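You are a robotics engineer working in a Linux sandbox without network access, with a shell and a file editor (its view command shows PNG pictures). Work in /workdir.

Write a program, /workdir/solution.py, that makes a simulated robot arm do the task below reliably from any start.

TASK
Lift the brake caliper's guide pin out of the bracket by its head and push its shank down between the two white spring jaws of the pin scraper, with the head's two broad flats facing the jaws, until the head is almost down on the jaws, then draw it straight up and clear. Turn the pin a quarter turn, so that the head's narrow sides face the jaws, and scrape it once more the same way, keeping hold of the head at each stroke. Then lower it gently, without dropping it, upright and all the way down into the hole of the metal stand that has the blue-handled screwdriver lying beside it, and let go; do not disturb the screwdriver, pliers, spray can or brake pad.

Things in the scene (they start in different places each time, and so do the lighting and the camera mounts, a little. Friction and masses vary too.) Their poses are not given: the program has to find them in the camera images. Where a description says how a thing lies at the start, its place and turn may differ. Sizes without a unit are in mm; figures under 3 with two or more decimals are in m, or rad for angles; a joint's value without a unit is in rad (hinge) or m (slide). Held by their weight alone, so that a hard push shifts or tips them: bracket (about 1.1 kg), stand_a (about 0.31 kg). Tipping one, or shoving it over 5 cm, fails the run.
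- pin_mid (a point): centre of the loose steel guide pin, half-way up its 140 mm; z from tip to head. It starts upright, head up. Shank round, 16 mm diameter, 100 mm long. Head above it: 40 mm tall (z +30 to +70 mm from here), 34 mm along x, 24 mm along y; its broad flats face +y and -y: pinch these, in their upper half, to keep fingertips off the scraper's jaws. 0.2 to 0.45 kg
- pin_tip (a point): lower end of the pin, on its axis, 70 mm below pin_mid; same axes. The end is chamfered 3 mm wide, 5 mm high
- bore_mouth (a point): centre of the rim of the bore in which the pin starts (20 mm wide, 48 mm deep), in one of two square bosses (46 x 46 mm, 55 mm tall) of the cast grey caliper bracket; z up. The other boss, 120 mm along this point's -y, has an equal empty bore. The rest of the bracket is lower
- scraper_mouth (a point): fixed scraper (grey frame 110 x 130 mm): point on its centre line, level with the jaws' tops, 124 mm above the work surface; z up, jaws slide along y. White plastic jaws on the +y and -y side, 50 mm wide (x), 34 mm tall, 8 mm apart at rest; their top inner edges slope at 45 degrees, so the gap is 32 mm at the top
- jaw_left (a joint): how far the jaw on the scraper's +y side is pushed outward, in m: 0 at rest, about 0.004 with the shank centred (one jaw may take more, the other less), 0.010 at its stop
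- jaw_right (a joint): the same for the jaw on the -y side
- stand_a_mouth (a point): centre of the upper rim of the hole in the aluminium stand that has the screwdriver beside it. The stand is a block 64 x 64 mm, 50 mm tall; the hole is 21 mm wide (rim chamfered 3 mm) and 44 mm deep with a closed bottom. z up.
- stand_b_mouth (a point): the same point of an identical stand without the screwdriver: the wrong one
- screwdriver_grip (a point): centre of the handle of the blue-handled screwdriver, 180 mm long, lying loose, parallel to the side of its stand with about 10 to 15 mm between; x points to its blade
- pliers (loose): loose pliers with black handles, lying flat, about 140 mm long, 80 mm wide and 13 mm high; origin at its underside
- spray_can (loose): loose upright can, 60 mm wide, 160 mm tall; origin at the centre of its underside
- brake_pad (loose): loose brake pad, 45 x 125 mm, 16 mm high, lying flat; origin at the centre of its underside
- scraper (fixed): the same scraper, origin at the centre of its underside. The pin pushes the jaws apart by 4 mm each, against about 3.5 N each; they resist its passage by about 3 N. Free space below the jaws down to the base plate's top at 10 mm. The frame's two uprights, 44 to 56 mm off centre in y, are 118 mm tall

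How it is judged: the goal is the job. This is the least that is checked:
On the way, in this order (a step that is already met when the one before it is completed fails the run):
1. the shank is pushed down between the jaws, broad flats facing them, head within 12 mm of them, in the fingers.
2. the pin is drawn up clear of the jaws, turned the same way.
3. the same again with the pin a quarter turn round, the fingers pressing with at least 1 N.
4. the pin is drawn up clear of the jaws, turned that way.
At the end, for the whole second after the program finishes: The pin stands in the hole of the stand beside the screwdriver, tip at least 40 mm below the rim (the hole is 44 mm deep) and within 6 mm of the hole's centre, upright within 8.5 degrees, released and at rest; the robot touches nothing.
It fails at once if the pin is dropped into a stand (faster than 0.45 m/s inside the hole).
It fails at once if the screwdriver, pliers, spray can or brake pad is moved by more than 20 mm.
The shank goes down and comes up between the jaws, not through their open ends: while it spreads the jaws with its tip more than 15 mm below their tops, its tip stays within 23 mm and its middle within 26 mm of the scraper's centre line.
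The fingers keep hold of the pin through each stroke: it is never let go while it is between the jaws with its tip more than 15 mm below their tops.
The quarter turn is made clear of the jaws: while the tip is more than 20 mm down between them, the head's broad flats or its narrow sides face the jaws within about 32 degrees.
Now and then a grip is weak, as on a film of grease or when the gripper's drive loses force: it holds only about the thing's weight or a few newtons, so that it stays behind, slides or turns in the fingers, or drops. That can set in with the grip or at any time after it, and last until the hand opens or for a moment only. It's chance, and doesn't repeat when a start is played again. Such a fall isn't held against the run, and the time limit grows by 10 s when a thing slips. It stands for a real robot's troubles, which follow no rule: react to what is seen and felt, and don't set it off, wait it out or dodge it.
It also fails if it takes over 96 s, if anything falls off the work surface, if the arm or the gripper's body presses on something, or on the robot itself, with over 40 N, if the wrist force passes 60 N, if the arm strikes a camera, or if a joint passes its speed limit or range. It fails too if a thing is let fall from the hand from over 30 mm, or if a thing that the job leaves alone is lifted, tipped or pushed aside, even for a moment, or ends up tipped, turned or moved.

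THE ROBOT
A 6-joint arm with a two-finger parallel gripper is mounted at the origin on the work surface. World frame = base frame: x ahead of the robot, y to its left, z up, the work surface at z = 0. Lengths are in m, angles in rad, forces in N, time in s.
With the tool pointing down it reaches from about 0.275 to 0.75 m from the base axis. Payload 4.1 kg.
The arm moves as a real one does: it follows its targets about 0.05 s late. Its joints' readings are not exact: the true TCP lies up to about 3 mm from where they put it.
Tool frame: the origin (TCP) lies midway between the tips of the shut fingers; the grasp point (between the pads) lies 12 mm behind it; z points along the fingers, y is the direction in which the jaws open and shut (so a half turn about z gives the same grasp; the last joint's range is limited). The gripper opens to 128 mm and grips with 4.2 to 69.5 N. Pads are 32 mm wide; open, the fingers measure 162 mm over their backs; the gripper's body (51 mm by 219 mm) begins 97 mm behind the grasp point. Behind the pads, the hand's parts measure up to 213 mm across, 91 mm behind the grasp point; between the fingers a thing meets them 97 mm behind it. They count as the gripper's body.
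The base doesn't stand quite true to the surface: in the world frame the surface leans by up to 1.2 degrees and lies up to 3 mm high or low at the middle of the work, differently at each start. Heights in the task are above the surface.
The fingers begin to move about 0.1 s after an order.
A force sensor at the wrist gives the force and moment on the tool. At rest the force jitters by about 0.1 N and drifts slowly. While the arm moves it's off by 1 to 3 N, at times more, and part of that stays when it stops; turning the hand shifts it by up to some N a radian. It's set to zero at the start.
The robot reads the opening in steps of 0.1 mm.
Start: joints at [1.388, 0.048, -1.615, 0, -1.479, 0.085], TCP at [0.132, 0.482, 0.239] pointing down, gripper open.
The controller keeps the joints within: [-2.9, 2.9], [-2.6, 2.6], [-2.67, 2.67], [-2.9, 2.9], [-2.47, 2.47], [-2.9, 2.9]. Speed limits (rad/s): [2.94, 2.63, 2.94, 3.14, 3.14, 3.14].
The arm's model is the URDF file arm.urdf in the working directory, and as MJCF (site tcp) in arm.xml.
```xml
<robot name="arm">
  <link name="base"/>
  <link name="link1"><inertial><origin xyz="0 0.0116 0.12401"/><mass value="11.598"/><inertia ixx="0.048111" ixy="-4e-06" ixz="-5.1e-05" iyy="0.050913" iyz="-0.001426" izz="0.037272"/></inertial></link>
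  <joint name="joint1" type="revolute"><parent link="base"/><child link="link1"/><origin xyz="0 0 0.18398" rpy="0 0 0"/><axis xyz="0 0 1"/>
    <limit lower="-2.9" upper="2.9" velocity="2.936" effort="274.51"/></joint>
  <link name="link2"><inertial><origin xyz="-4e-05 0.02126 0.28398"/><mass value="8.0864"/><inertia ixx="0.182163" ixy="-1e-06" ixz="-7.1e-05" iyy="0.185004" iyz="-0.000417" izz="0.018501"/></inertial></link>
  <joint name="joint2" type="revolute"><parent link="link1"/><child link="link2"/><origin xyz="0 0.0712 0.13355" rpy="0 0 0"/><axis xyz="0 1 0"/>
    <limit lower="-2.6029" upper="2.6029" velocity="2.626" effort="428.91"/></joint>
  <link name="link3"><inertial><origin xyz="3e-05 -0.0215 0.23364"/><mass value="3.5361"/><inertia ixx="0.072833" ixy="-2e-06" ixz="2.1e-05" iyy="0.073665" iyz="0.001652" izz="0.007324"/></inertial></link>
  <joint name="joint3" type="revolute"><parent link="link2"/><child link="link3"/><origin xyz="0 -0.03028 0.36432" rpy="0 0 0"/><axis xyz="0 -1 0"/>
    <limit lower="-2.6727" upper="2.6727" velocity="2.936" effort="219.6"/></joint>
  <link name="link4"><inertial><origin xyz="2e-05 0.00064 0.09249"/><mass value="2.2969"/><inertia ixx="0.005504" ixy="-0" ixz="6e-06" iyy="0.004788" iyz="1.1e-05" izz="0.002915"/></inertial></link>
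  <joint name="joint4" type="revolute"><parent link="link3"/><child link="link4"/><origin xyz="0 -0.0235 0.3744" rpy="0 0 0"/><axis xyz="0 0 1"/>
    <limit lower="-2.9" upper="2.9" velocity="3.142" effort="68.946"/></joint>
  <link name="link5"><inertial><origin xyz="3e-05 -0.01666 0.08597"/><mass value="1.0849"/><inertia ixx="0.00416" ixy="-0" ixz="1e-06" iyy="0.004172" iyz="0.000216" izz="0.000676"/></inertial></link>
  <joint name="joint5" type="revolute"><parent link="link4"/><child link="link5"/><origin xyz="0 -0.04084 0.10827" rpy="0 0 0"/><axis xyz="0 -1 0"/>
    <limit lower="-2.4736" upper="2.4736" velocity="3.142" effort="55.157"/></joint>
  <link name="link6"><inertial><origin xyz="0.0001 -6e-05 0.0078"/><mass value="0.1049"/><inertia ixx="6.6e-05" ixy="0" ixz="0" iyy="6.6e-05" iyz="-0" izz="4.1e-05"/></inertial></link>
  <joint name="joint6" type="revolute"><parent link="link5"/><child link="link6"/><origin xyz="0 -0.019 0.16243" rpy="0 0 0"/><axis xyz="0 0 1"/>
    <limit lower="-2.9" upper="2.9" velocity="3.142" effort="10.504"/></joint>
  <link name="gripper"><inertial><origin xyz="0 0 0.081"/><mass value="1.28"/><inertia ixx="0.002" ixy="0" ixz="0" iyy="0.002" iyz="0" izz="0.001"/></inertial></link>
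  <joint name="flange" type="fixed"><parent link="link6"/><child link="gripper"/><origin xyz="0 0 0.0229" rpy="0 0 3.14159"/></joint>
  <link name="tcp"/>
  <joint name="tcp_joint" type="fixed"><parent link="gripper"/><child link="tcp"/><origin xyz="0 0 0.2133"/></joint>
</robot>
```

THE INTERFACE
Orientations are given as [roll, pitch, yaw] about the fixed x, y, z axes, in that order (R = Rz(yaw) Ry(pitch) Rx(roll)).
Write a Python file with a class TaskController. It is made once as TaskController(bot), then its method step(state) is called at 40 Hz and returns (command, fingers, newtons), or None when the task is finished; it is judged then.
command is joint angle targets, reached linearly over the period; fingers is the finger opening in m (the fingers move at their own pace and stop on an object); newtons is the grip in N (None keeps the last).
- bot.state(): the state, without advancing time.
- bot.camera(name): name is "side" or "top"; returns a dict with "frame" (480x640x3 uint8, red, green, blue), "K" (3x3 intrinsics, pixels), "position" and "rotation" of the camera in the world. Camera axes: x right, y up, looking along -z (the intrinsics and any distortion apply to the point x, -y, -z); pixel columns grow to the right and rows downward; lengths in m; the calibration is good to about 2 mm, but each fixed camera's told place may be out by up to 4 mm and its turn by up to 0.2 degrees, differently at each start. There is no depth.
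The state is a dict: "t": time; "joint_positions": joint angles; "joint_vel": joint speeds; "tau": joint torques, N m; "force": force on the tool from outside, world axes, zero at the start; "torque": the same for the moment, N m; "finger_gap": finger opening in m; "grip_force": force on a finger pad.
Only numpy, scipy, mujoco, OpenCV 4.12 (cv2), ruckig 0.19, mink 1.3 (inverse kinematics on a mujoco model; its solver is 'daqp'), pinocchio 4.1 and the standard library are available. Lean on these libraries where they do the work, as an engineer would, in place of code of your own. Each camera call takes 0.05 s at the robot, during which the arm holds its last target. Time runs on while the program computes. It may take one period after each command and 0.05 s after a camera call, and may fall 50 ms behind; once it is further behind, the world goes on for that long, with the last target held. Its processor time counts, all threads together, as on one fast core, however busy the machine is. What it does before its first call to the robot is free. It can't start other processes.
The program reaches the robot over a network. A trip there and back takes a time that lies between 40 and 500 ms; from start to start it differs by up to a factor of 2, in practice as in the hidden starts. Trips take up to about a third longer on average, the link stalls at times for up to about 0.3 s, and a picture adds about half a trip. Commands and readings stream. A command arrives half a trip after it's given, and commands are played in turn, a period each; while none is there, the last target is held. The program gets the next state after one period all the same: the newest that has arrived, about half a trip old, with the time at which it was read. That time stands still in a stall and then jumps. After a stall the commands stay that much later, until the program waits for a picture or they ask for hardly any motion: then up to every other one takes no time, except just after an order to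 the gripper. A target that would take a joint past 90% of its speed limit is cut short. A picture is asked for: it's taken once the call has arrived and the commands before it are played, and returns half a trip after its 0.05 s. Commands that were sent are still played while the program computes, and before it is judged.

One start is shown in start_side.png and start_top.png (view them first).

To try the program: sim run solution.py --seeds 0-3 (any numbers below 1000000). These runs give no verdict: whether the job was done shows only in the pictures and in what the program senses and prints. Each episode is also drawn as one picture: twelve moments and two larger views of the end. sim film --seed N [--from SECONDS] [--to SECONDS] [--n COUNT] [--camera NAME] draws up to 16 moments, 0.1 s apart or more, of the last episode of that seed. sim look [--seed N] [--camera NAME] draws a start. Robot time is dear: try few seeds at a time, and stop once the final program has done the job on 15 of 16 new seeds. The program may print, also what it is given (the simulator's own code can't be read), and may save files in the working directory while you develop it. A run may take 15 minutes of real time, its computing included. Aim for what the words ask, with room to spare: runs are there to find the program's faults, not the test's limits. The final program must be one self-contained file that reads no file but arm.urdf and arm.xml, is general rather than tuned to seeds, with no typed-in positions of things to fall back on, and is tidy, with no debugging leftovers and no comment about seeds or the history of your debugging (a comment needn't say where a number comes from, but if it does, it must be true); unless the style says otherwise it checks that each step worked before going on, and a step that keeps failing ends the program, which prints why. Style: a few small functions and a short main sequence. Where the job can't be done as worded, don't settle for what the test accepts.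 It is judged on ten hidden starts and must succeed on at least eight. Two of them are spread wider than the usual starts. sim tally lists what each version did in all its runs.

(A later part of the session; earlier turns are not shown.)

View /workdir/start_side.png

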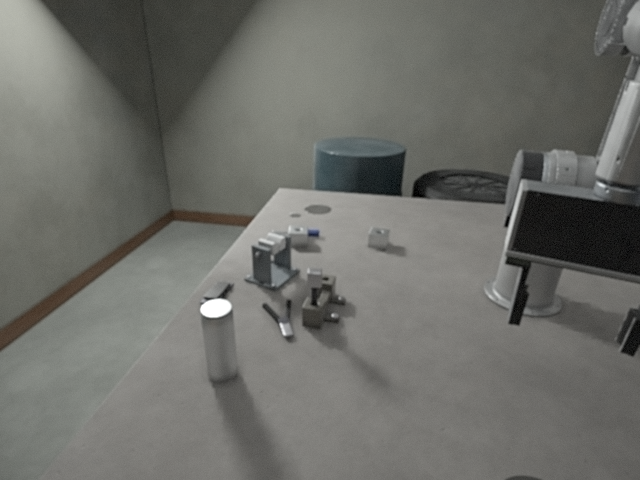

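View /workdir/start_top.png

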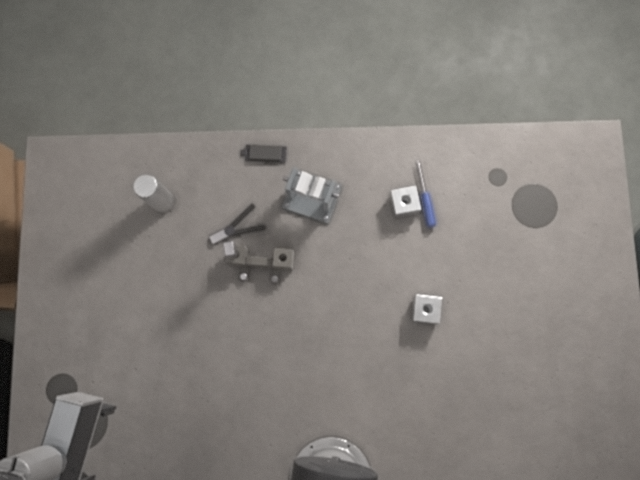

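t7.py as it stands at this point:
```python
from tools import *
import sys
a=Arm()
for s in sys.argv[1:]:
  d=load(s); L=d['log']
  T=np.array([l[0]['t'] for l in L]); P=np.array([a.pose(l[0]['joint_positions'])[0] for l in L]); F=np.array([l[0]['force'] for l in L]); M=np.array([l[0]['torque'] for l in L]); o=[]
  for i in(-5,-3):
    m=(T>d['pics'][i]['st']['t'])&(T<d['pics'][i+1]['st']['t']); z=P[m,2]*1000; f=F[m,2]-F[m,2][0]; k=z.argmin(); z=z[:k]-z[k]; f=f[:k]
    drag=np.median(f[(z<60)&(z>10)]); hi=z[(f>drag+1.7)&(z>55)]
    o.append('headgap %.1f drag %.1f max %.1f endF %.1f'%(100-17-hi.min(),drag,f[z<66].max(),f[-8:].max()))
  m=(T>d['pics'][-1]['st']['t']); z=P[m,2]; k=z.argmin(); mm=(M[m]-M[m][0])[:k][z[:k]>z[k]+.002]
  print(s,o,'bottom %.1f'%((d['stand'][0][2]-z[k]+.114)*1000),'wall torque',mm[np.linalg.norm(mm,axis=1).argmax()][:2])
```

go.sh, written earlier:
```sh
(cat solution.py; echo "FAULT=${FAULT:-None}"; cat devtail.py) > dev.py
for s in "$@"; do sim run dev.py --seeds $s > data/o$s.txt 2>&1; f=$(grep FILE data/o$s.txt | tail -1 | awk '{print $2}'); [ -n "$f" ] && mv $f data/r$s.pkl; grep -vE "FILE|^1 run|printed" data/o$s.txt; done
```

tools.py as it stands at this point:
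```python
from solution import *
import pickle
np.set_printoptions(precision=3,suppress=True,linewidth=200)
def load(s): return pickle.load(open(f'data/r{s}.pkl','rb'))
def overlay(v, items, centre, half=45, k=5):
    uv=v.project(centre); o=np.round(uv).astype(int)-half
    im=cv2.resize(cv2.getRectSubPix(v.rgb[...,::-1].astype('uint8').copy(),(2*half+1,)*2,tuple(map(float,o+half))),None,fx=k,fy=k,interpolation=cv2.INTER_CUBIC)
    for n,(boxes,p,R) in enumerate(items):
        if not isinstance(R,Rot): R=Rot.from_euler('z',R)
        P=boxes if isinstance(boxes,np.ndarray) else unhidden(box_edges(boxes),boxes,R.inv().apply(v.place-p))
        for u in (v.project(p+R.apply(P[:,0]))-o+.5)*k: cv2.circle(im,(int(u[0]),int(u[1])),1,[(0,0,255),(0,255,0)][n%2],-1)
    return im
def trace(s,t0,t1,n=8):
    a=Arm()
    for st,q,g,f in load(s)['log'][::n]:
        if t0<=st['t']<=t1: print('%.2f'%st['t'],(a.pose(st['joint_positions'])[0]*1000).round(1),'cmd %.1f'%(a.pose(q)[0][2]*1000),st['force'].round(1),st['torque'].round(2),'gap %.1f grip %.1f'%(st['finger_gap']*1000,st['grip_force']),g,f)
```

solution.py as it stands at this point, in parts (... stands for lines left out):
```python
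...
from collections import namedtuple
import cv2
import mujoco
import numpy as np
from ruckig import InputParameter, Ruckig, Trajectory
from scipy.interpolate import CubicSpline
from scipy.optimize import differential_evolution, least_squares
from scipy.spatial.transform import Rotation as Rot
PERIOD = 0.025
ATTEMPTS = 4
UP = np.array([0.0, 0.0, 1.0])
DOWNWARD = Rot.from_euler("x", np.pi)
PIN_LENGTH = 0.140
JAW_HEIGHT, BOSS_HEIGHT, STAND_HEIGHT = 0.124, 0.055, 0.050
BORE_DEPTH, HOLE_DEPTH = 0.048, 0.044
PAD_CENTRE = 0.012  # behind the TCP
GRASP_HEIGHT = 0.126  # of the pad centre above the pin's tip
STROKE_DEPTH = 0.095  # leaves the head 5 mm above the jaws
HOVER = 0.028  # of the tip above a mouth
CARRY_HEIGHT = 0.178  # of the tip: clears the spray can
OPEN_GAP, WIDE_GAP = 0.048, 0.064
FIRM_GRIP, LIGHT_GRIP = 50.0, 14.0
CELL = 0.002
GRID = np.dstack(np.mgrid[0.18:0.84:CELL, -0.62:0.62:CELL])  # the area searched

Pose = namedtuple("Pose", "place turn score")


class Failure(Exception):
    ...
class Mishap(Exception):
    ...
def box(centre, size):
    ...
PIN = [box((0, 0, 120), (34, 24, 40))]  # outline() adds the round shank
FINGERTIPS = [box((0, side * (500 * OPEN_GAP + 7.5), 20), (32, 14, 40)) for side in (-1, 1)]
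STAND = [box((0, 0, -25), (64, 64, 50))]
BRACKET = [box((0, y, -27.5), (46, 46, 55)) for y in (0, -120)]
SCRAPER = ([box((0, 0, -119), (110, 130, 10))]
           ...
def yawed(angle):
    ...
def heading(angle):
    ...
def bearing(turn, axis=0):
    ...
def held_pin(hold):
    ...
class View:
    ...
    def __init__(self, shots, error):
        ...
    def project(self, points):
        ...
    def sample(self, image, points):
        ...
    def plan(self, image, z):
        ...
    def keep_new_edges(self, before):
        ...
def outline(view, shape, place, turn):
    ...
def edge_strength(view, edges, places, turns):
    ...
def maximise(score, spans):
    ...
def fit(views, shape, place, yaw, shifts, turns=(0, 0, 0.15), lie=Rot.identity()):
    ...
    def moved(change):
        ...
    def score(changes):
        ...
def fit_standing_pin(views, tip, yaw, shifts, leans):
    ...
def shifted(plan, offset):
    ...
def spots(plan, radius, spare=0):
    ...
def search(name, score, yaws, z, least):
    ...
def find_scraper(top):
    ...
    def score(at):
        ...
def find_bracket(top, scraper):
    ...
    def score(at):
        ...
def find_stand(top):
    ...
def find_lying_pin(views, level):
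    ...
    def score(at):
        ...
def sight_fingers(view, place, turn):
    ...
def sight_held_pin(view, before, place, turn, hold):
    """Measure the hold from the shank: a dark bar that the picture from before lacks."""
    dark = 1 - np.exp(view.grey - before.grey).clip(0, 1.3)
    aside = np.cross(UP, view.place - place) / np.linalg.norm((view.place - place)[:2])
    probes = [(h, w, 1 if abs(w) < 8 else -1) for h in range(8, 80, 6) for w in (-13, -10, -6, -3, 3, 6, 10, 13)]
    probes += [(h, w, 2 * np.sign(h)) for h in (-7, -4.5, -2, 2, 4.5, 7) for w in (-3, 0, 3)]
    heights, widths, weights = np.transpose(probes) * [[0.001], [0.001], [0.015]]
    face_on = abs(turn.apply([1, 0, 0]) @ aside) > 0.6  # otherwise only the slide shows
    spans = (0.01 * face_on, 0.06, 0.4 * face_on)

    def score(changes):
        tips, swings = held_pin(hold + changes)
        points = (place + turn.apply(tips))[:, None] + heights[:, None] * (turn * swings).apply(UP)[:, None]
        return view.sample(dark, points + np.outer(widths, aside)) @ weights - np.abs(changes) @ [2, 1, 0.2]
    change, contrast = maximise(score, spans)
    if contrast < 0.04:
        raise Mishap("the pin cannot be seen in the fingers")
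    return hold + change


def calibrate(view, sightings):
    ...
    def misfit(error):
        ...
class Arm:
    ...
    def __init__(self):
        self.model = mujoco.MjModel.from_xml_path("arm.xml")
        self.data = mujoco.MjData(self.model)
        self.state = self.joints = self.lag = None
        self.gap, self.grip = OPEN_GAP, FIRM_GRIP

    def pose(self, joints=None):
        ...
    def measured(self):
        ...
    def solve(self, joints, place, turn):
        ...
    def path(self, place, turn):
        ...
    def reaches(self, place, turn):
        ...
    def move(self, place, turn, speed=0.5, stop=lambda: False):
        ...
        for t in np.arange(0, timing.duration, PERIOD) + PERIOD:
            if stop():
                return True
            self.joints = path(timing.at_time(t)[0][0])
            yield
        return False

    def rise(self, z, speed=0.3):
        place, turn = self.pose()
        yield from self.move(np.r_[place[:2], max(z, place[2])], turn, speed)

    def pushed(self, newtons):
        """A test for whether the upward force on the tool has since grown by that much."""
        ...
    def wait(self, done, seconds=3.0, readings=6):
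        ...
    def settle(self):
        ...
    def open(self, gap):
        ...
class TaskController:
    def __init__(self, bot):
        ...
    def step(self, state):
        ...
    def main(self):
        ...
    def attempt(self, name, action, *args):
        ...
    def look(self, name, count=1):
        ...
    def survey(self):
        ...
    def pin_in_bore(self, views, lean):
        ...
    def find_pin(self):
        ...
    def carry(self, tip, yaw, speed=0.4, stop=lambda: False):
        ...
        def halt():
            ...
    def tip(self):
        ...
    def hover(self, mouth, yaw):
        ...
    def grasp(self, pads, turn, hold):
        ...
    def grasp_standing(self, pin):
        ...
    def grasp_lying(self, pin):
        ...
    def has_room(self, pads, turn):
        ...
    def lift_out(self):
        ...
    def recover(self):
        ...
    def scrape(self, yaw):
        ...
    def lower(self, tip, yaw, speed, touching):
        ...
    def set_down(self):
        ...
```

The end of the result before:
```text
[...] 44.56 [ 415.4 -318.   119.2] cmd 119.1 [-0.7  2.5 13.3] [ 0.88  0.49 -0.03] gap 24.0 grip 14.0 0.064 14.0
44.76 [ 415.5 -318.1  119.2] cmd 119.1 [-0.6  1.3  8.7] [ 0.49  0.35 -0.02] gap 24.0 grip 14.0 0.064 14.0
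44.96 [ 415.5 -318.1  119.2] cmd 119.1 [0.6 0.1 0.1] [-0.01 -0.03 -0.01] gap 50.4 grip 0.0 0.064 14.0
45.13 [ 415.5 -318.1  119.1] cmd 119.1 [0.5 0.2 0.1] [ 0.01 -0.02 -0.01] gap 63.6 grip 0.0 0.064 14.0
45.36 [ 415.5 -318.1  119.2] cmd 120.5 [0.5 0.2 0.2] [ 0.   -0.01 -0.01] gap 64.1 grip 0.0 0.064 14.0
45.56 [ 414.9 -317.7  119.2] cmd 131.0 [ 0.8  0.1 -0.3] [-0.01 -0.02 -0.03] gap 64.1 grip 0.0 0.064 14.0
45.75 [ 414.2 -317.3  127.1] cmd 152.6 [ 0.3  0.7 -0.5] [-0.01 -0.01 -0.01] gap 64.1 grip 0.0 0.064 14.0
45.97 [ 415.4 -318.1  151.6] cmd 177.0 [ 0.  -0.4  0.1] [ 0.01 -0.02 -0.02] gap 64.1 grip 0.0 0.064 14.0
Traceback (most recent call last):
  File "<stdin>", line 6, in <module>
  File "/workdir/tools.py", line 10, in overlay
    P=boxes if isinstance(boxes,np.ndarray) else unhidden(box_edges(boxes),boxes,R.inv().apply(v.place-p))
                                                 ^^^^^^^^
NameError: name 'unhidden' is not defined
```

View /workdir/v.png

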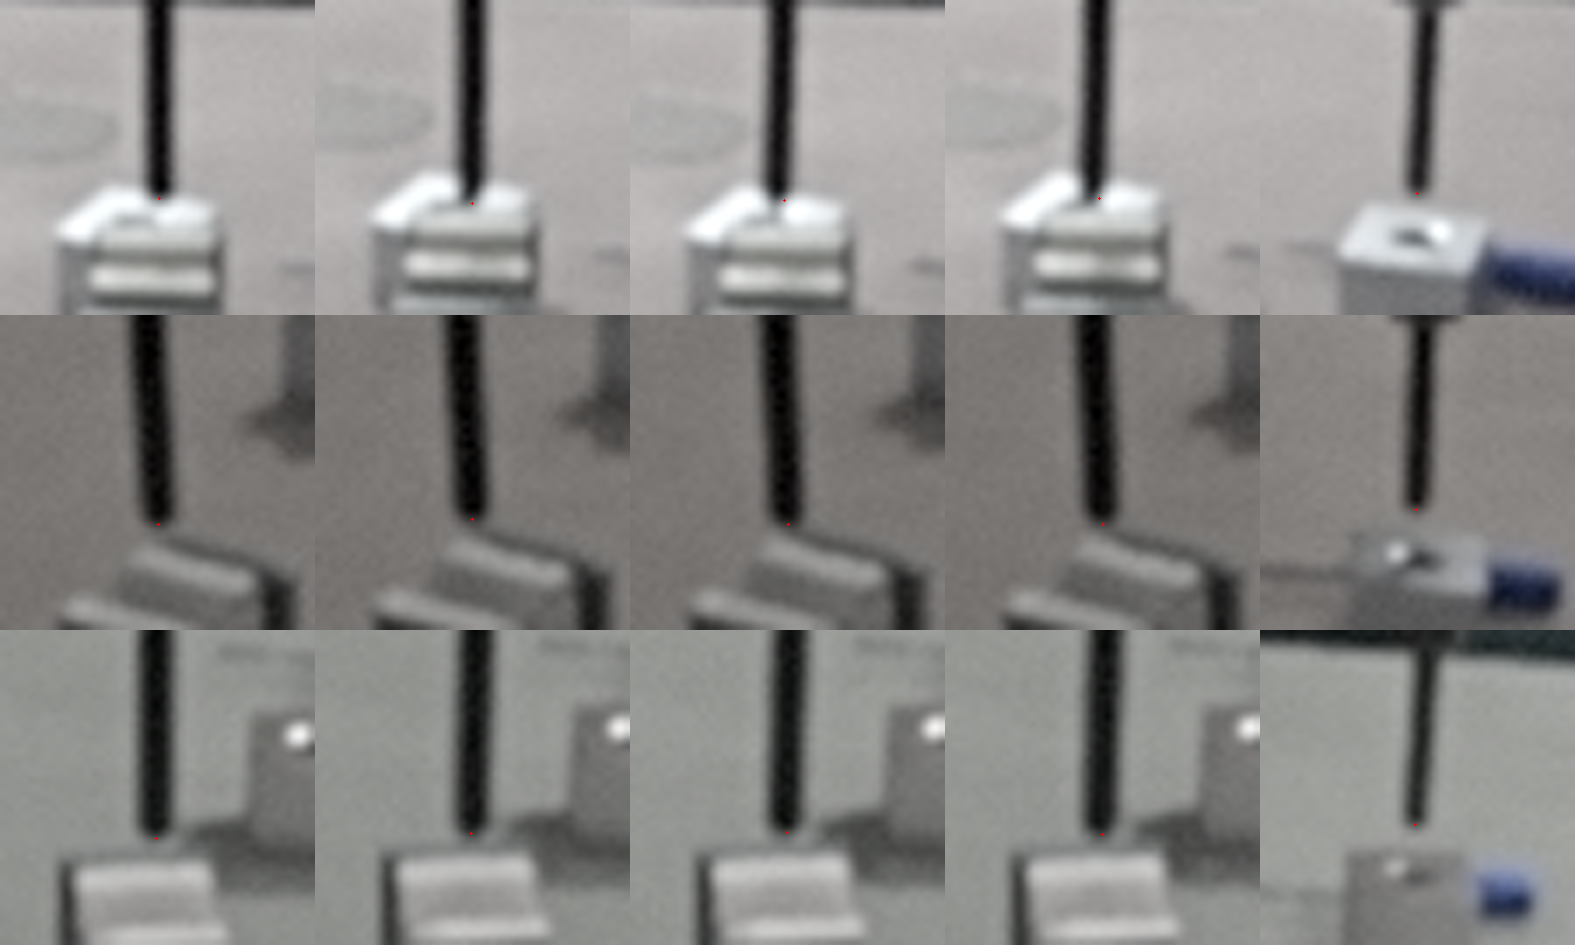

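```bash
cd /workdir; sed -i 's/unhidden(box_edges(boxes),boxes,R.inv().apply(v.place-p))/outline(v,boxes,p,R)/' tools.py; python3 - <<'E'
from tools import *
trace(19,39.9,41.1,3)
ims=[]
for s in (19,18):
  d=load(s); V=[View(p['shots'],d['errors'][p['name']]) for p in d['pics']]
  ims.append(np.hstack([overlay(v,[(STAND,*d['stand'][:2])],d['stand'][0],32,7) for v in (V[0],V[1],V[-1])]))
cv2.imwrite('v.png',np.vstack(ims))
E
sed -n '/^class TaskController/,$p' solution.py; wc solution.py
```

View /workdir/v.png

```text
40.23 [ 508.4 -298.1  186.6] cmd 186.5 [ 0.2  0.2 -4.2] [ 0.01 -0.03 -0.  ] gap 23.8 grip 50.0 0.0 14.0
40.27 [ 508.4 -298.1  186.6] cmd 186.4 [ 0.4  0.2 -4.1] [ 0.   -0.03 -0.01] gap 23.8 grip 50.0 0.0 14.0
40.33 [ 508.3 -298.1  186.5] cmd 186.1 [ 0.2  0.  -4. ] [-0.   -0.02 -0.02] gap 23.8 grip 50.0 0.0 14.0
40.47 [ 508.2 -298.2  186.5] cmd 185.5 [ 0.4  0.3 -4.1] [-0.01 -0.02 -0.01] gap 24.0 grip 14.0 0.0 14.0
40.52 [ 508.3 -298.2  186.5] cmd 184.6 [ 0.4  0.2 -4. ] [ 0.01 -0.04 -0.01] gap 24.0 grip 14.0 0.0 14.0
40.62 [ 508.2 -298.2  186.5] cmd 183.3 [ 0.4  0.1 -1.5] [-0.01 -0.03 -0.  ] gap 24.0 grip 14.0 0.0 14.0
40.69 [ 508.3 -298.2  186.3] cmd 181.8 [ 0.3 -0.2 -2.2] [-0.05 -0.03  0.01] gap 24.0 grip 14.0 0.0 14.0
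40.74 [ 508.3 -298.2  186. ] cmd 180.1 [ 0.1  0.2 -3.9] [ 0.   -0.02 -0.  ] gap 24.0 grip 14.0 0.0 14.0
40.84 [ 508.4 -298.3  185. ] cmd 178.5 [ 0.2  0.4 -4.4] [ 0.03 -0.01  0.  ] gap 24.0 grip 14.0 0.0 14.0
40.91 [ 508.4 -298.3  184. ] cmd 176.8 [ 0.9  0.3 -3.8] [ 0.01 -0.02  0.  ] gap 24.0 grip 14.0 0.0 14.0
40.98 [ 508.3 -298.3  182.5] cmd 175.2 [ 0.7  0.2 -4.1] [ 0.01 -0.03 -0.02] gap 24.0 grip 14.0 0.0 14.0
41.07 [ 508.2 -298.2  180.2] cmd 173.5 [-0.2  0.4 -4.1] [ 0.03 -0.03 -0.01] gap 24.0 grip 14.0 0.0 14.0
class TaskController:
    def __init__(self, bot):
        self.bot, self.arm = bot, Arm()
        self.arm.joints = bot.state()["joint_positions"]
        self.home = self.arm.pose()
        self.errors = {"top": np.zeros(6), "side": np.zeros(6)}
        self.before = self.scraper = self.stand = self.bracket = self.first_pin = None
        self.hold = None
        self.job = self.main()

    def step(self, state):
        self.arm.state = state
        try:
            next(self.job)
            return self.arm.joints, self.arm.gap, self.arm.grip
        except StopIteration:
            print("Done: the pin is scraped and in its stand")
        except Failure as why:
            print("Stopped:", why)
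        return None

    def main(self):
        yield from self.survey()
        yaw = bearing(self.scraper.turn)
        yield from self.attempt("lifting the pin", self.lift_out)
        yield from self.attempt("the first stroke", self.scrape, yaw)
        yield from self.attempt("the second stroke", self.scrape, yaw - np.copysign(np.pi / 2, yaw))
        yield from self.attempt("standing the pin", self.set_down)

    def attempt(self, name, action, *args):
        for count in range(ATTEMPTS):
            try:
                if count:
                    yield from self.recover()
                return (yield from action(*args))
            except Mishap as why:
                print(f"{self.arm.state['t']:.1f} s, {name}: {why}")
        raise Failure(f"{name} keeps failing")

    def look(self, name, count=1):
        return View([self.bot.camera(name) for _ in range(count)], self.errors[name])

    def survey(self):
        """Photograph the scene, show the fingertips to the cameras, and locate everything."""
        arm = self.arm
        self.before = top, side = self.look("top", 2), self.look("side", 2)
        arm.lag = self.bot.state()["t"] / 5  # the four pictures took over five round trips
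        sightings = {"top": [], "side": []}
        for y, tilt, names in ((-0.3, 0.45, ["top"]), (0.36, -0.3, ["top", "side"])):
            yield from arm.move(np.array([0.33, y, 0.2]), Rot.from_euler("zx", [np.pi / 2, tilt]))
            yield from arm.settle()
            place, turn = arm.measured()
            for name in names:
                sightings[name].append((place, sight_fingers(self.look(name), place, turn)))
        calibrate(top, sightings["top"])
        calibrate(side, sightings["side"])
        self.scraper = mouth, turn, _ = fit(self.before, SCRAPER, *find_scraper(top), (0.01, 0.01, 0.014))
        seen = fit([side], SCRAPER, mouth, 0, (0.006, 0, 0), (0, 0, 0), turn).place
        calibrate(side, sightings["side"] + [(mouth, side.project(seen))])
        self.errors = {"top": top.error, "side": side.error}
        rough, yaw = find_stand(top)
        self.stand = fit(self.before, STAND, rough + (mouth[2] - JAW_HEIGHT) * UP, yaw, (0.008, 0.008, 0.005))
        self.bracket = fit(self.before, BRACKET, *find_bracket(top, mouth), (0.01, 0.01, 0.014))
        self.first_pin = self.pin_in_bore(self.before, 0.02)

    def pin_in_bore(self, views, lean):
        return fit_standing_pin(views, self.bracket.place - BORE_DEPTH * UP, 0, (0.005, 0.005, 0.002), (lean, lean))

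    def find_pin(self):
        """Locate the loose pin: in the bracket, in the scraper, in the stand or lying on the surface."""
        views = self.look("top", 2), self.look("side", 2)
        pin = self.pin_in_bore(views, 0.1)
        if pin.score > 0.85 * self.first_pin.score:
            return pin
        for view, before in zip(views, self.before):
            view.keep_new_edges(before)
        mouth, turn, _ = self.scraper
        pin = max(fit_standing_pin(views, mouth - 0.075 * UP, bearing(turn), (0.025, 0.002, 0.04), (0.02, 0.3)),
                  fit_standing_pin(views, self.stand.place - HOLE_DEPTH * UP, 0, (0.004, 0.004, 0.008), (0.14, 0.14)),
                  find_lying_pin(views, mouth[2] - JAW_HEIGHT), key=lambda pose: pose.score)
        if pin.score < 0.4:
            raise Failure("cannot find the pin")
        return pin

    def carry(self, tip, yaw, speed=0.4, stop=lambda: False):
        """Move the held pin, upright, until its tip is at the given place or stop() is true."""
        def halt():
            if abs(self.arm.state["finger_gap"] - gap) > 0.004:
                raise Mishap("the head slipped out of the fingers")
            return stop()
        gap = max(self.arm.state["finger_gap"], 0.016)
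        offset, swing = held_pin(self.hold)
        turn = yawed(yaw) * swing.inv()
        return (yield from self.arm.move(tip - turn.apply(offset), turn, speed, halt))

    def tip(self):
        place, turn = self.arm.measured()
        return place + turn.apply(held_pin(self.hold)[0])

    def hover(self, mouth, yaw):
        """Bring the tip just above a mouth and measure how the pin sits in the fingers."""
        if np.linalg.norm((self.tip() - mouth)[:2]) > 0.04:
            yield from self.arm.rise(CARRY_HEIGHT + GRASP_HEIGHT - PAD_CENTRE)
            yield from self.carry(np.r_[mouth[:2], CARRY_HEIGHT], yaw)
        yield from self.carry(mouth + HOVER * UP, yaw, 0.12)
        yield from self.arm.settle()
        self.hold = sight_held_pin(self.look("side"), self.before[1], *self.arm.measured(), self.hold)
        if np.linalg.norm((self.tip() - mouth)[:2]) > 0.001:
            yield from self.carry(mouth + 0.02 * UP, yaw, 0.1)
            yield from self.arm.settle()

    def grasp(self, pads, turn, hold):
        """Come down on the head, close the fingers with their pads centred as given, and lift."""
        arm = self.arm
        place = pads - turn.apply(PAD_CENTRE * UP)
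        yield from arm.move(np.r_[place[:2], max(place[2] + 0.06, CARRY_HEIGHT + 0.01)], turn)
        if (yield from arm.move(place, turn, 0.06, arm.pushed(8))):
            raise Mishap("the fingers met something on the way to the head")
        yield from arm.settle()
        arm.gap, arm.grip = 0.0, FIRM_GRIP
        firm = yield from arm.wait(lambda: arm.state["grip_force"] > 0.7 * FIRM_GRIP, 2.0)
        if not firm or not 0.022 < arm.state["finger_gap"] < 0.036:
            raise Mishap("no firm grip on the head")
        self.hold = hold
        yield from arm.rise(place[2] + 0.055, 0.05)
        yield from arm.settle()
        if arm.state["finger_gap"] < 0.022:
            raise Mishap("the pin stayed behind")

    def grasp_standing(self, pin):
        """Pinch the broad flats, centred over the pin's foot so that closing rights a sideways lean."""
        turn = yawed(bearing(pin.turn))
        axis = (turn.inv() * pin.turn).apply(UP)
        pads = pin.place + turn.apply(GRASP_HEIGHT * np.r_[axis[0], axis[1].clip(-0.02, 0.02), axis[2]])
        from_jaws = pads - self.scraper.place
        higher = max(PAD_CENTRE + 0.006 - from_jaws[2], 0) if np.hypot(*from_jaws[:2]) < 0.06 else 0
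        yield from self.grasp(pads + higher * UP, turn, np.r_[0, higher, np.arcsin(axis[0])])

    def grasp_lying(self, pin):
        """Pinch the head with the hand leaning over it, so that the pin can then be held upright."""
        axis, level = pin.turn.apply(UP), yawed(bearing(pin.turn, 2))
        way = np.sign(level.inv().apply(axis)[0])
        pads = pin.place + (GRASP_HEIGHT - 0.002) * axis + 0.008 * UP
        for lean in (0.75, 0.55, 0.35):
            turn = level * Rot.from_euler("y", way * lean)
            if self.has_room(pads, turn):
                swing = np.arctan2(*turn.inv().apply(axis)[::2])
                return (yield from self.grasp(pads, turn, np.r_[0, 0, swing]))
        raise Failure("the pin has fallen where the hand cannot get at it")

    def has_room(self, pads, turn):
        """Whether the open hand can come down to this pose, clear of the fixtures and the robot's base."""
        hand = np.vstack([np.mgrid[-18:19:9, -50:51:10, -12:100:10].reshape(3, -1).T,
                          np.mgrid[-45:46:15, -115:116:23, 90:400:15].reshape(3, -1).T]) / 1000
        for shape, pose in ((SCRAPER, self.scraper), (BRACKET, self.bracket), (STAND, self.stand)):
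            points = pose.turn.inv().apply(pads + turn.apply(hand) - pose.place)
            if any(((points > low - [0.005, 0.005, 1]) & (points < high + 0.005)).all(1).any() for low, high in shape):
                return False
        wrist = pads + turn.apply(0.39 * UP)
        return np.hypot(*wrist[:2]) > 0.25 and self.arm.reaches(pads, turn)

    def lift_out(self):
        if self.hold is None:
            yield from self.grasp_standing(self.first_pin)
        if self.arm.state["finger_gap"] > 0.027:
            raise Mishap("the fingers are not on the broad flats")

    def recover(self):
        """Get a fresh grip on the broad flats; a pin held in any other way is first stood in the stand."""
        arm = self.arm
        yield from arm.settle()
        for _ in range(ATTEMPTS):
            if self.hold is not None and arm.state["finger_gap"] > 0.012 and arm.state["grip_force"] > 0.2:
                yield from self.set_down()
            self.hold = None
            yield from arm.open(WIDE_GAP)
            yield from arm.rise(max(arm.pose()[0][2] + 0.01, CARRY_HEIGHT + 0.03))
            yield from arm.move(*self.home)
            pin = self.find_pin()
            yield from arm.rise(pin.place[2] + PIN_LENGTH + 0.04)
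            standing = pin.turn.apply(UP)[2] > 0.7
            yield from (self.grasp_standing if standing else self.grasp_lying)(pin)
            if standing and arm.state["finger_gap"] < 0.027:
                return
        raise Failure("cannot get a grip on the broad flats")

    def scrape(self, yaw):
        """One stroke down between the jaws and up again."""
        mouth = self.scraper.place
        yield from self.hover(mouth, yaw)
        slide = self.hold[1]
        if not -0.01 < slide < 0.014 or abs(self.hold[2]) > 0.3:
            raise Mishap("the pin has moved too far in the fingers")
        for drag in (4.2, 22):  # high drag once past the jaws' slopes may be a slipping grip: come up and look
            jammed, dragging = self.arm.pushed(22), self.arm.pushed(drag)
            stopped = yield from self.carry(mouth - STROKE_DEPTH * UP, yaw, 0.05,
                                            lambda: jammed() or (dragging() and self.tip()[2] < mouth[2] - 0.027))
            yield from self.arm.settle()
            yield from self.hover(mouth, yaw)
            if self.hold[1] < slide - 0.005:
                raise Mishap("the pin was pushed up in the fingers")
            if not stopped:
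                return
        raise Mishap("the shank does not go down between the jaws")

    def lower(self, tip, yaw, speed, touching):
        """Lower the pin towards a place; return True if it comes to bear on something on the way."""
        while (yield from self.carry(tip, yaw, speed, touching)):
            if (yield from self.arm.wait(touching, 0.8, 12)):
                return True
        return False

    def set_down(self):
        """Lower the pin until the bottom of the stand's hole is felt, let go and withdraw."""
        arm = self.arm
        pads, swing = self.stand.place + (GRASP_HEIGHT - HOLE_DEPTH) * UP, held_pin(self.hold)[1]
        yaws = (0, 0.6, -0.6, 2.5, -2.5, 1.2, -1.2, 1.8, -1.8)
        yaw = next((yaw for yaw in yaws if self.has_room(pads, yawed(yaw) * swing.inv())), None)
        if yaw is None:
            raise Failure("there is no room for the hand at the stand")
        for offset in ((0, 0), (0, 0.006), (0, -0.006), (0.006, 0), (-0.006, 0)):
            mouth = self.stand.place + np.r_[offset, 0]
            yield from self.hover(mouth, yaw)
            arm.grip = LIGHT_GRIP  # the pin gives way if it meets the rim
            touching = arm.pushed(3.5)
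            if not (yield from self.lower(mouth - 0.03 * UP, yaw, 0.022, touching)):
                break
        else:
            raise Failure("the pin does not go into the stand's hole")
        if not (yield from self.lower(mouth - (HOLE_DEPTH + 0.016) * UP, yaw, 0.006, touching)):
            raise Mishap("the bottom of the hole was not felt")
        yield from arm.move(*arm.measured(), 0.1)
        yield from arm.open(WIDE_GAP)
        self.hold = None
        yield from arm.rise(CARRY_HEIGHT + 0.02, 0.15)
  623  3632 30320 solution.py
```

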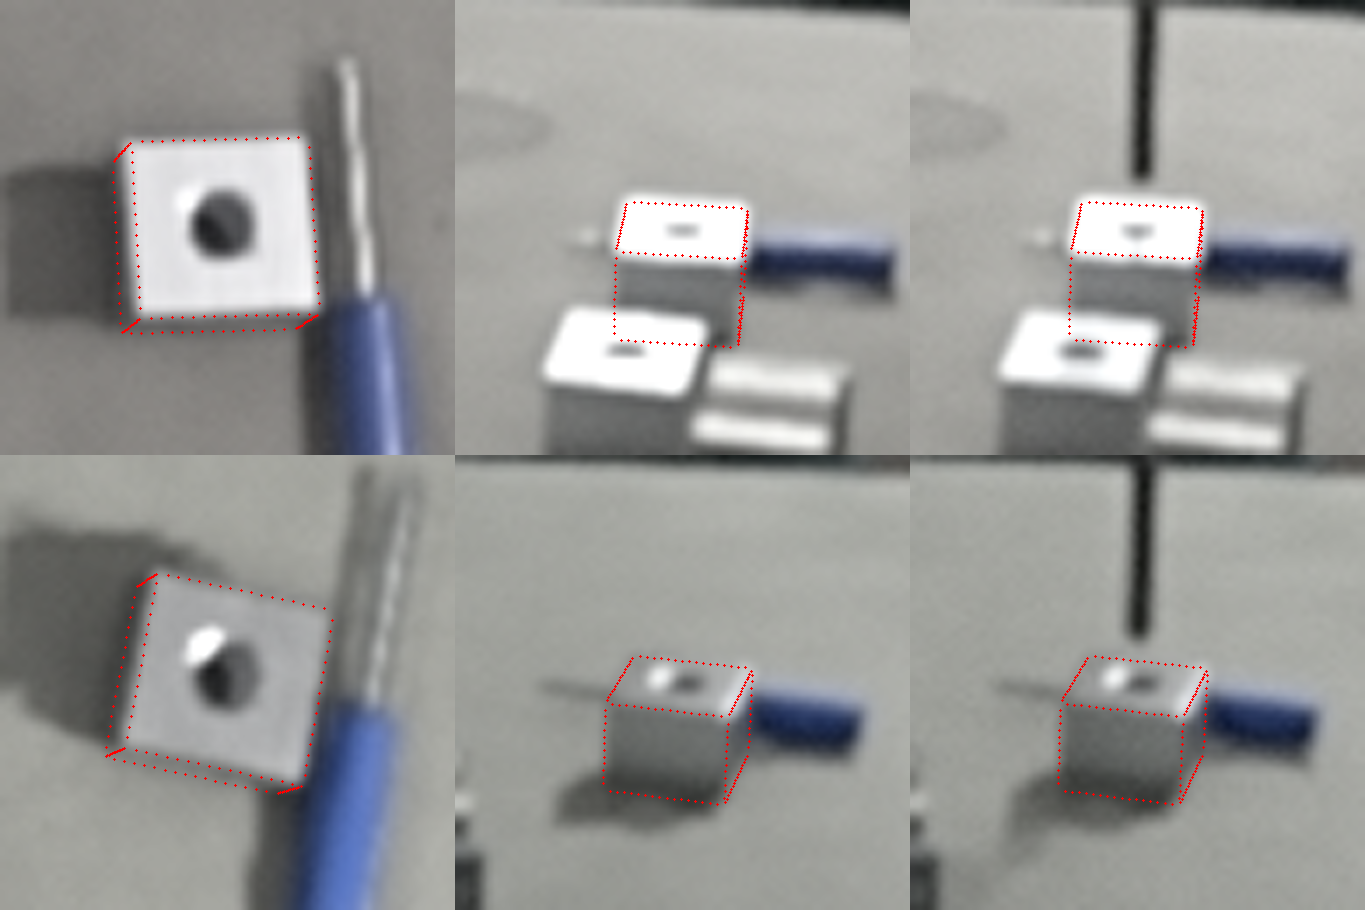

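```bash
cd /workdir; python3 - <<'E'
from tools import *
for s in (6,7,8,15,16,17,18,19,20,21,22,23):
  L=load(s)['log']; i=next(i for i,l in enumerate(L) if l[3]<30); W=L[i+4:i+30]
  print(s,'Fz',np.array([l[0]['force'][2] for l in W]).round(1)); 
  if s in(18,19): print('  grip',np.array([l[0]['grip_force'] for l in W]).round(0), '\n gap',np.array([l[0]['finger_gap']*1000 for l in W]).round(1))
E
```

```text
6 Fz [-2.6 -2.7 -2.7 -2.8 -2.7 -2.7 -2.7 -2.7 -2.8 -2.7 -2.7 -2.5 -2.4 -2.3 -2.6 -2.6 -2.1 -2.5 -2.  -1.6 -1.3 -1.8 -2.7 -2.6 -2.7 -3. ]
7 Fz [-2.3 -2.3 -2.2 -2.2 -2.4 -2.4 -2.3 -2.4 -2.3 -2.4 -2.3 -2.4 -2.4 -2.5 -2.3 -2.4 -2.5 -2.2 -2.2 -1.6 -1.5 -1.9 -2.1 -1.8 -1.3 -2.2]
8 Fz [-3.9 -3.9 -3.8 -3.8 -3.5 -3.8 -3.9 -3.8 -3.7 -3.7 -3.8 -3.7 -3.6 -3.5 -3.4 -3.4 -3.4 -3.3 -3.5 -3.7 -3.6 -3.8 -3.8 -3.1 -2.7 -3.4]
15 Fz [-2.7 -2.5 -2.3 -2.5 -2.3 -2.3 -2.3 -2.2 -2.3 -2.2 -2.1 -2.4 -2.5 -2.3 -2.1 -2.3 -2.  -2.  -2.  -2.  -1.9 -1.3 -1.7 -2.4 -2.5 -2.5]
16 Fz [-3.9 -3.9 -3.9 -3.9 -3.9 -3.9 -4.2 -4.1 -4.  -4.  -4.  -4.  -4.  -4.  -4.  -3.9 -4.  -4.1 -3.9 -4.1 -4.2 -4.3 -4.2 -4.2 -3.8 -4. ]
17 Fz [-2.2 -2.4 -2.2 -2.2 -2.3 -2.3 -2.2 -2.2 -2.3 -2.1 -2.2 -2.2 -2.2 -2.1 -2.  -2.1 -2.3 -2.1 -2.1 -2.3 -2.2 -1.8 -2.2 -2.6 -2.5 -2.9]
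18 Fz [-2.2 -2.1 -2.1 -2.3 -2.1 -2.1 -2.2 -2.2 -2.2 -2.2 -1.2 -1.1 -3.1 -1.5 -2.3 -1.6 -2.3 -1.8 -1.8 -1.9 -2.3 -2.1 -2.1 -2.1 -1.8 -1.9]
  grip [50. 50. 50. 14. 14. 14. 14. 14. 14. 14. 14. 14. 14. 14. 14. 14. 14. 14. 14. 14. 14. 14. 14. 14. 14. 14.] 
 gap [23.8 23.8 23.8 24.  24.  24.  24.  24.  24.  24.  24.  24.  24.  24.  24.  24.  24.  24.  24.  24.  24.  24.  24.  24.  24.  24. ]
19 Fz [-4.1 -4.  -4.  -4.  -4.5 -4.1 -4.1 -4.  -4.1 -4.  -3.9 -4.1 -1.5 -1.3 -9.  -2.2 -4.6 -3.9 -3.9 -3.9 -4.4 -4.4 -4.1 -4.1 -3.8 -3.9]
  grip [50. 50. 50. 50. 14. 14. 14. 14. 14. 14. 14. 14. 14. 14. 14. 14. 14. 14. 14. 14. 14. 14. 14. 14. 14. 14.] 
 gap [23.8 23.8 23.8 23.8 24.  24.  24.  24.  24.  24.  24.  24.  24.  24.  24.  24.  24.  24.  24.  24.  24.  24.  24.  24.  24.  24. ]
20 Fz [-2.3 -2.4 -2.4 -2.4 -2.6 -2.4 -2.4 -2.3 -2.4 -2.3 -2.4 -2.3 -2.4 -2.4 -2.3 -2.1 -2.1 -2.2 -2.2 -2.4 -2.3 -2.2 -2.5 -2.6 -2.5 -2.6]
21 Fz [-2.4 -2.3 -2.4 -2.5 -2.5 -2.4 -2.6 -2.5 -2.6 -2.4 -2.5 -2.5 -2.6 -2.3 -2.4 -2.4 -2.4 -2.1 -2.4 -2.3 -2.2 -2.6 -2.6 -2.5 -2.3 -2.3]
22 Fz [-1.9 -2.  -2.1 -2.1 -1.4 -2.  -2.2 -2.1 -2.1 -2.2 -2.2 -2.2 -2.1 -2.3 -2.  -1.9 -1.6 -1.4 -1.3 -1.6 -1.3 -1.8 -1.6 -1.7 -2.  -2.1]
23 Fz [-3.2 -3.  -2.9 -2.9 -2.9 -2.9 -2.9 -2.9 -2.9 -2.9 -2.9 -2.9 -3.3 -3.1 -3.3 -3.3 -3.2 -3.3 -3.1 -3.2 -3.  -3.2 -2.7 -2.8 -2.9 -3. ]
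```

```bash
cd /workdir; python3 - <<'E'
s=open('solution.py').read()
def sub(a,b,new):
    global s
    i=s.index(a); j=s.index(b,i) if b else len(s); s=s[:i]+new+s[j:]
def rep(a,b):
    global s
    assert a in s,a
    s=s.replace(a,b)
rep("FIRM_GRIP, LIGHT_GRIP = 50.0, 14.0","GRIP = 40.0")
rep("self.gap, self.grip = OPEN_GAP, FIRM_GRIP","self.gap = OPEN_GAP")
rep("self.arm.gap, self.arm.grip\n","self.arm.gap, GRIP\n")
rep('''    return hold + change
''','''    change[1] -= change[1].clip(-0.002, 0.002)  # a slide this small is within the measuring error
    return hold + change
''')
rep("slide - 0.005","slide - 0.003")
rep('''    def rise(self, z, speed=0.3):''','''    def rise(self, z, speed=0.3, stop=lambda: False):''')
rep("max(z, place[2])], turn, speed)","max(z, place[2])], turn, speed, stop)")
sub('        yield from self.attempt("lifting','            except Mishap','''        yield from self.attempt("lifting the pin", self.regrip, self.lift_out)
        yield from self.attempt("the first stroke", self.regrip, self.scrape, yaw)
        yield from self.attempt("the second stroke", self.regrip, self.scrape, yaw - np.copysign(np.pi / 2, yaw))
        yield from self.attempt("standing the pin", self.retrieve, self.set_down)

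    def attempt(self, name, remedy, action, *args):
        """Do a step; after a mishap, apply the remedy and do it again."""
        for count in range(ATTEMPTS):
            try:
                if count:
                    yield from self.arm.settle()
                    yield from remedy()
                return (yield from action(*args))
''')
sub("        arm.gap, arm.grip = 0.0","    def grasp_standing",'''        arm.gap = 0.0
        if not (yield from arm.wait(self.firm, 2.0)):
            raise Mishap("no firm grip on the head")
        yield from arm.rise(place[2] + 0.055, 0.05, lambda: not self.firm())
        yield from arm.settle()
        if not self.firm():
            if arm.state["finger_gap"] > 0.022:
                yield from arm.move(place, turn, 0.012, arm.pushed(3))
            raise Mishap("the grip gave way during the lift")
        self.hold = hold

    def firm(self):
        return self.arm.state["grip_force"] > 0.7 * GRIP and 0.022 < self.arm.state["finger_gap"] < 0.036

    def holding(self):
        return self.hold is not None and self.arm.state["finger_gap"] > 0.012 and self.arm.state["grip_force"] > 0.2

''')
sub("    def recover(","    def scrape(",'''    def retrieve(self):
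        """If the pin is out of the hand, move out of the cameras' way, find it and pick it up."""
        if self.holding():
            return
        arm, self.hold = self.arm, None
        yield from arm.open(WIDE_GAP)
        yield from arm.rise(max(arm.pose()[0][2] + 0.01, CARRY_HEIGHT + 0.03))
        yield from arm.move(*self.home)
        pin = self.find_pin()
        yield from arm.rise(pin.place[2] + PIN_LENGTH + 0.04)
        yield from (self.grasp_standing if pin.turn.apply(UP)[2] > 0.7 else self.grasp_lying)(pin)

    def regrip(self):
        """Get a fresh grip from above on the broad flats, using the stand to change grips."""
        for _ in range(ATTEMPTS):
            if self.holding():
                yield from self.set_down()
            yield from self.retrieve()
            if abs(self.hold[2]) < MAX_SWING and self.arm.state["finger_gap"] < 0.027:
                return
        raise Failure("cannot get a grip on the broad flats")

''')
rep("abs(self.hold[2]) > 0.3","abs(self.hold[2]) > MAX_SWING")
rep("HOVER =","MAX_SWING = 0.33  # of the pin between the pads, for a stroke\nHOVER =")
sub("        for offset in ((0, 0)","            raise Mishap(\"the bottom",'''        for offset in ((0, 0), (0, 0.005), (0, -0.005), (0.005, 0), (-0.005, 0)):
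            mouth = self.stand.place + np.r_[offset, 0]
            yield from self.hover(mouth, yaw)
            touching = arm.pushed(3.5)
            if not (yield from self.lower(mouth - 0.028 * UP, yaw, 0.012, touching)):
                break
        else:
            raise Failure("the pin does not go into the stand's hole")
        if not (yield from self.lower(mouth - (HOLE_DEPTH + 0.016) * UP, yaw, 0.005, touching)):
''')
rep('''        higher = max(PAD''','''        # A pin left in the scraper sinks so far that the fingertips would land on the jaws.
        higher = max(PAD''')
rep('''yield from arm.rise(CARRY_HEIGHT + 0.02, 0.15)
''','''yield from arm.rise(CARRY_HEIGHT + 0.02, 0.15)
        yield from arm.settle()
''')
open('solution.py','w').write(s)
E
sed -i 's/s.arm.grip/GRIP/' devtail.py
bash go.sh 17 19 22; python3 t7.py 17 19 22; FAULT="(2,7.3,0.5,0.03,5)" bash go.sh 24
```

```text
seed 17: ran (52.73 s, 1.22 s of it while the program computed)
  peaks (forces smoothed over 0.04 s; joint_speed as a share of its limit): {'wrist_N': 20.95, 'joint_speed': 0.52}
    [ 0.535 -0.083  0.118  0.09   1.015] [ 0.43  -0.268  0.043 -0.158  1.302] [ 0.48   0.332  0.06  -0.013  0.873] [0.482 0.33  0.01  0.059 1.162]
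    hold 20.5 [ -1.2  -2.8 -13.1]
    hold 27.2 [-1.7 -2.8 -8.3]
    hold 29.1 [-1.7 -2.8 -8.3]
    hold 35.1 [-1.7 -2.8 -8.3]
    hold 39.8 [-2.  -2.8 -8.4]
    Done: the pin is scraped and in its stand
seed 17 drawn, picture: /workdir/pics/film_47_17.png
seed 19: ran (53.56 s, 1.15 s of it while the program computed)
  peaks (forces smoothed over 0.04 s; joint_speed as a share of its limit): {'wrist_N': 11.74, 'joint_speed': 0.52}
    [ 0.446  0.036  0.121 -0.043  1.193] [ 0.508 -0.298  0.044  0.027  1.34 ] [ 0.49   0.348  0.054 -0.277  0.989] [ 0.491  0.347  0.006 -0.156  1.246]
    hold 21.4 [ -0.3   0.  -12. ]
    hold 26.9 [ -0.5   0.  -11.8]
    hold 29.3 [ -0.5  -0.6 -11.8]
    hold 35.3 [ -0.5  -1.7 -11.8]
    hold 39.9 [ -0.7  -1.7 -10.6]
    Done: the pin is scraped and in its stand
seed 19 drawn, picture: /workdir/pics/film_48_19.png
seed 22: ran (51.43 s, 1.09 s of it while the program computed)
  peaks (forces smoothed over 0.04 s; joint_speed as a share of its limit): {'wrist_N': 21.7, 'joint_speed': 0.52}
    [ 0.647 -0.001  0.118 -0.345  0.903] [ 0.506 -0.249  0.044  0.14   1.099] [0.491 0.353 0.05  0.537 0.896] [ 0.491  0.353 -0.     0.912  1.053]
    hold 19.6 [ 0.8  0.  -7.1]
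    hold 25.5 [ 0.7  0.  -5.6]
    hold 27.8 [ 0.7 -1.2 -5.6]
    hold 33.7 [ 0.7 -1.2 -5.6]
    hold 39.4 [ 0.7 -1.2  4.4]
    Done: the pin is scraped and in its stand
seed 22 drawn, picture: /workdir/pics/film_49_22.png
17 ['headgap -1.8 drag 1.9 max 2.9 endF 1.8', 'headgap 0.0 drag 2.0 max 3.0 endF 1.8'] bottom 43.8 wall torque [-0.023  0.045]
19 ['headgap 6.4 drag 1.9 max 2.8 endF 1.8', 'headgap 6.2 drag 2.4 max 3.0 endF 2.4'] bottom 45.4 wall torque [-0.43  -0.136]
22 ['headgap 4.8 drag 1.6 max 2.4 endF 1.4', 'headgap 3.2 drag 1.9 max 2.8 endF 1.7'] bottom 41.7 wall torque [-0.005  0.069]
seed 24: ran (79.78 s, 5.09 s of it while the program computed)
  peaks (forces smoothed over 0.04 s; joint_speed as a share of its limit): {'wrist_N': 24.45, 'joint_speed': 0.52}
    [ 0.486  0.074  0.123 -0.048  1.167] [ 0.54  -0.139  0.044  0.012  1.246] [0.384 0.385 0.057 0.205 0.926] [ 0.384  0.384  0.008 -0.12   1.22 ]
    14.9 s, lifting the pin: the grip gave way during the lift
    found 18.4 [0.3839 0.3837 0.0073] [-0.0052 -0.0409  0.9992] -0.11626266135898122 1.212743140780772
    hold 31.0 [-0.1  0.  -0.8]
    hold 38.7 [-0.2  0.  15.4]
    hold 40.7 [-0.2  0.  15.4]
    46.4 s, the second stroke: the head slipped out of the fingers
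    found 50.0 [0.5522 0.1529 0.006 ] [ 0.9464 -0.3155  0.0692] 1.249010048843557 1.2489303134357628
    60.0 s, the second stroke: the fingers met something on the way to the head
    found 65.2 [0.552  0.1529 0.0057] [ 0.9461 -0.3152  0.0742] 1.2492830753581319 1.2465858285578237
    Stopped: cannot reach [0.665 0.115 0.236]
seed 24 drawn, picture: /workdir/pics/film_50_24.png
```

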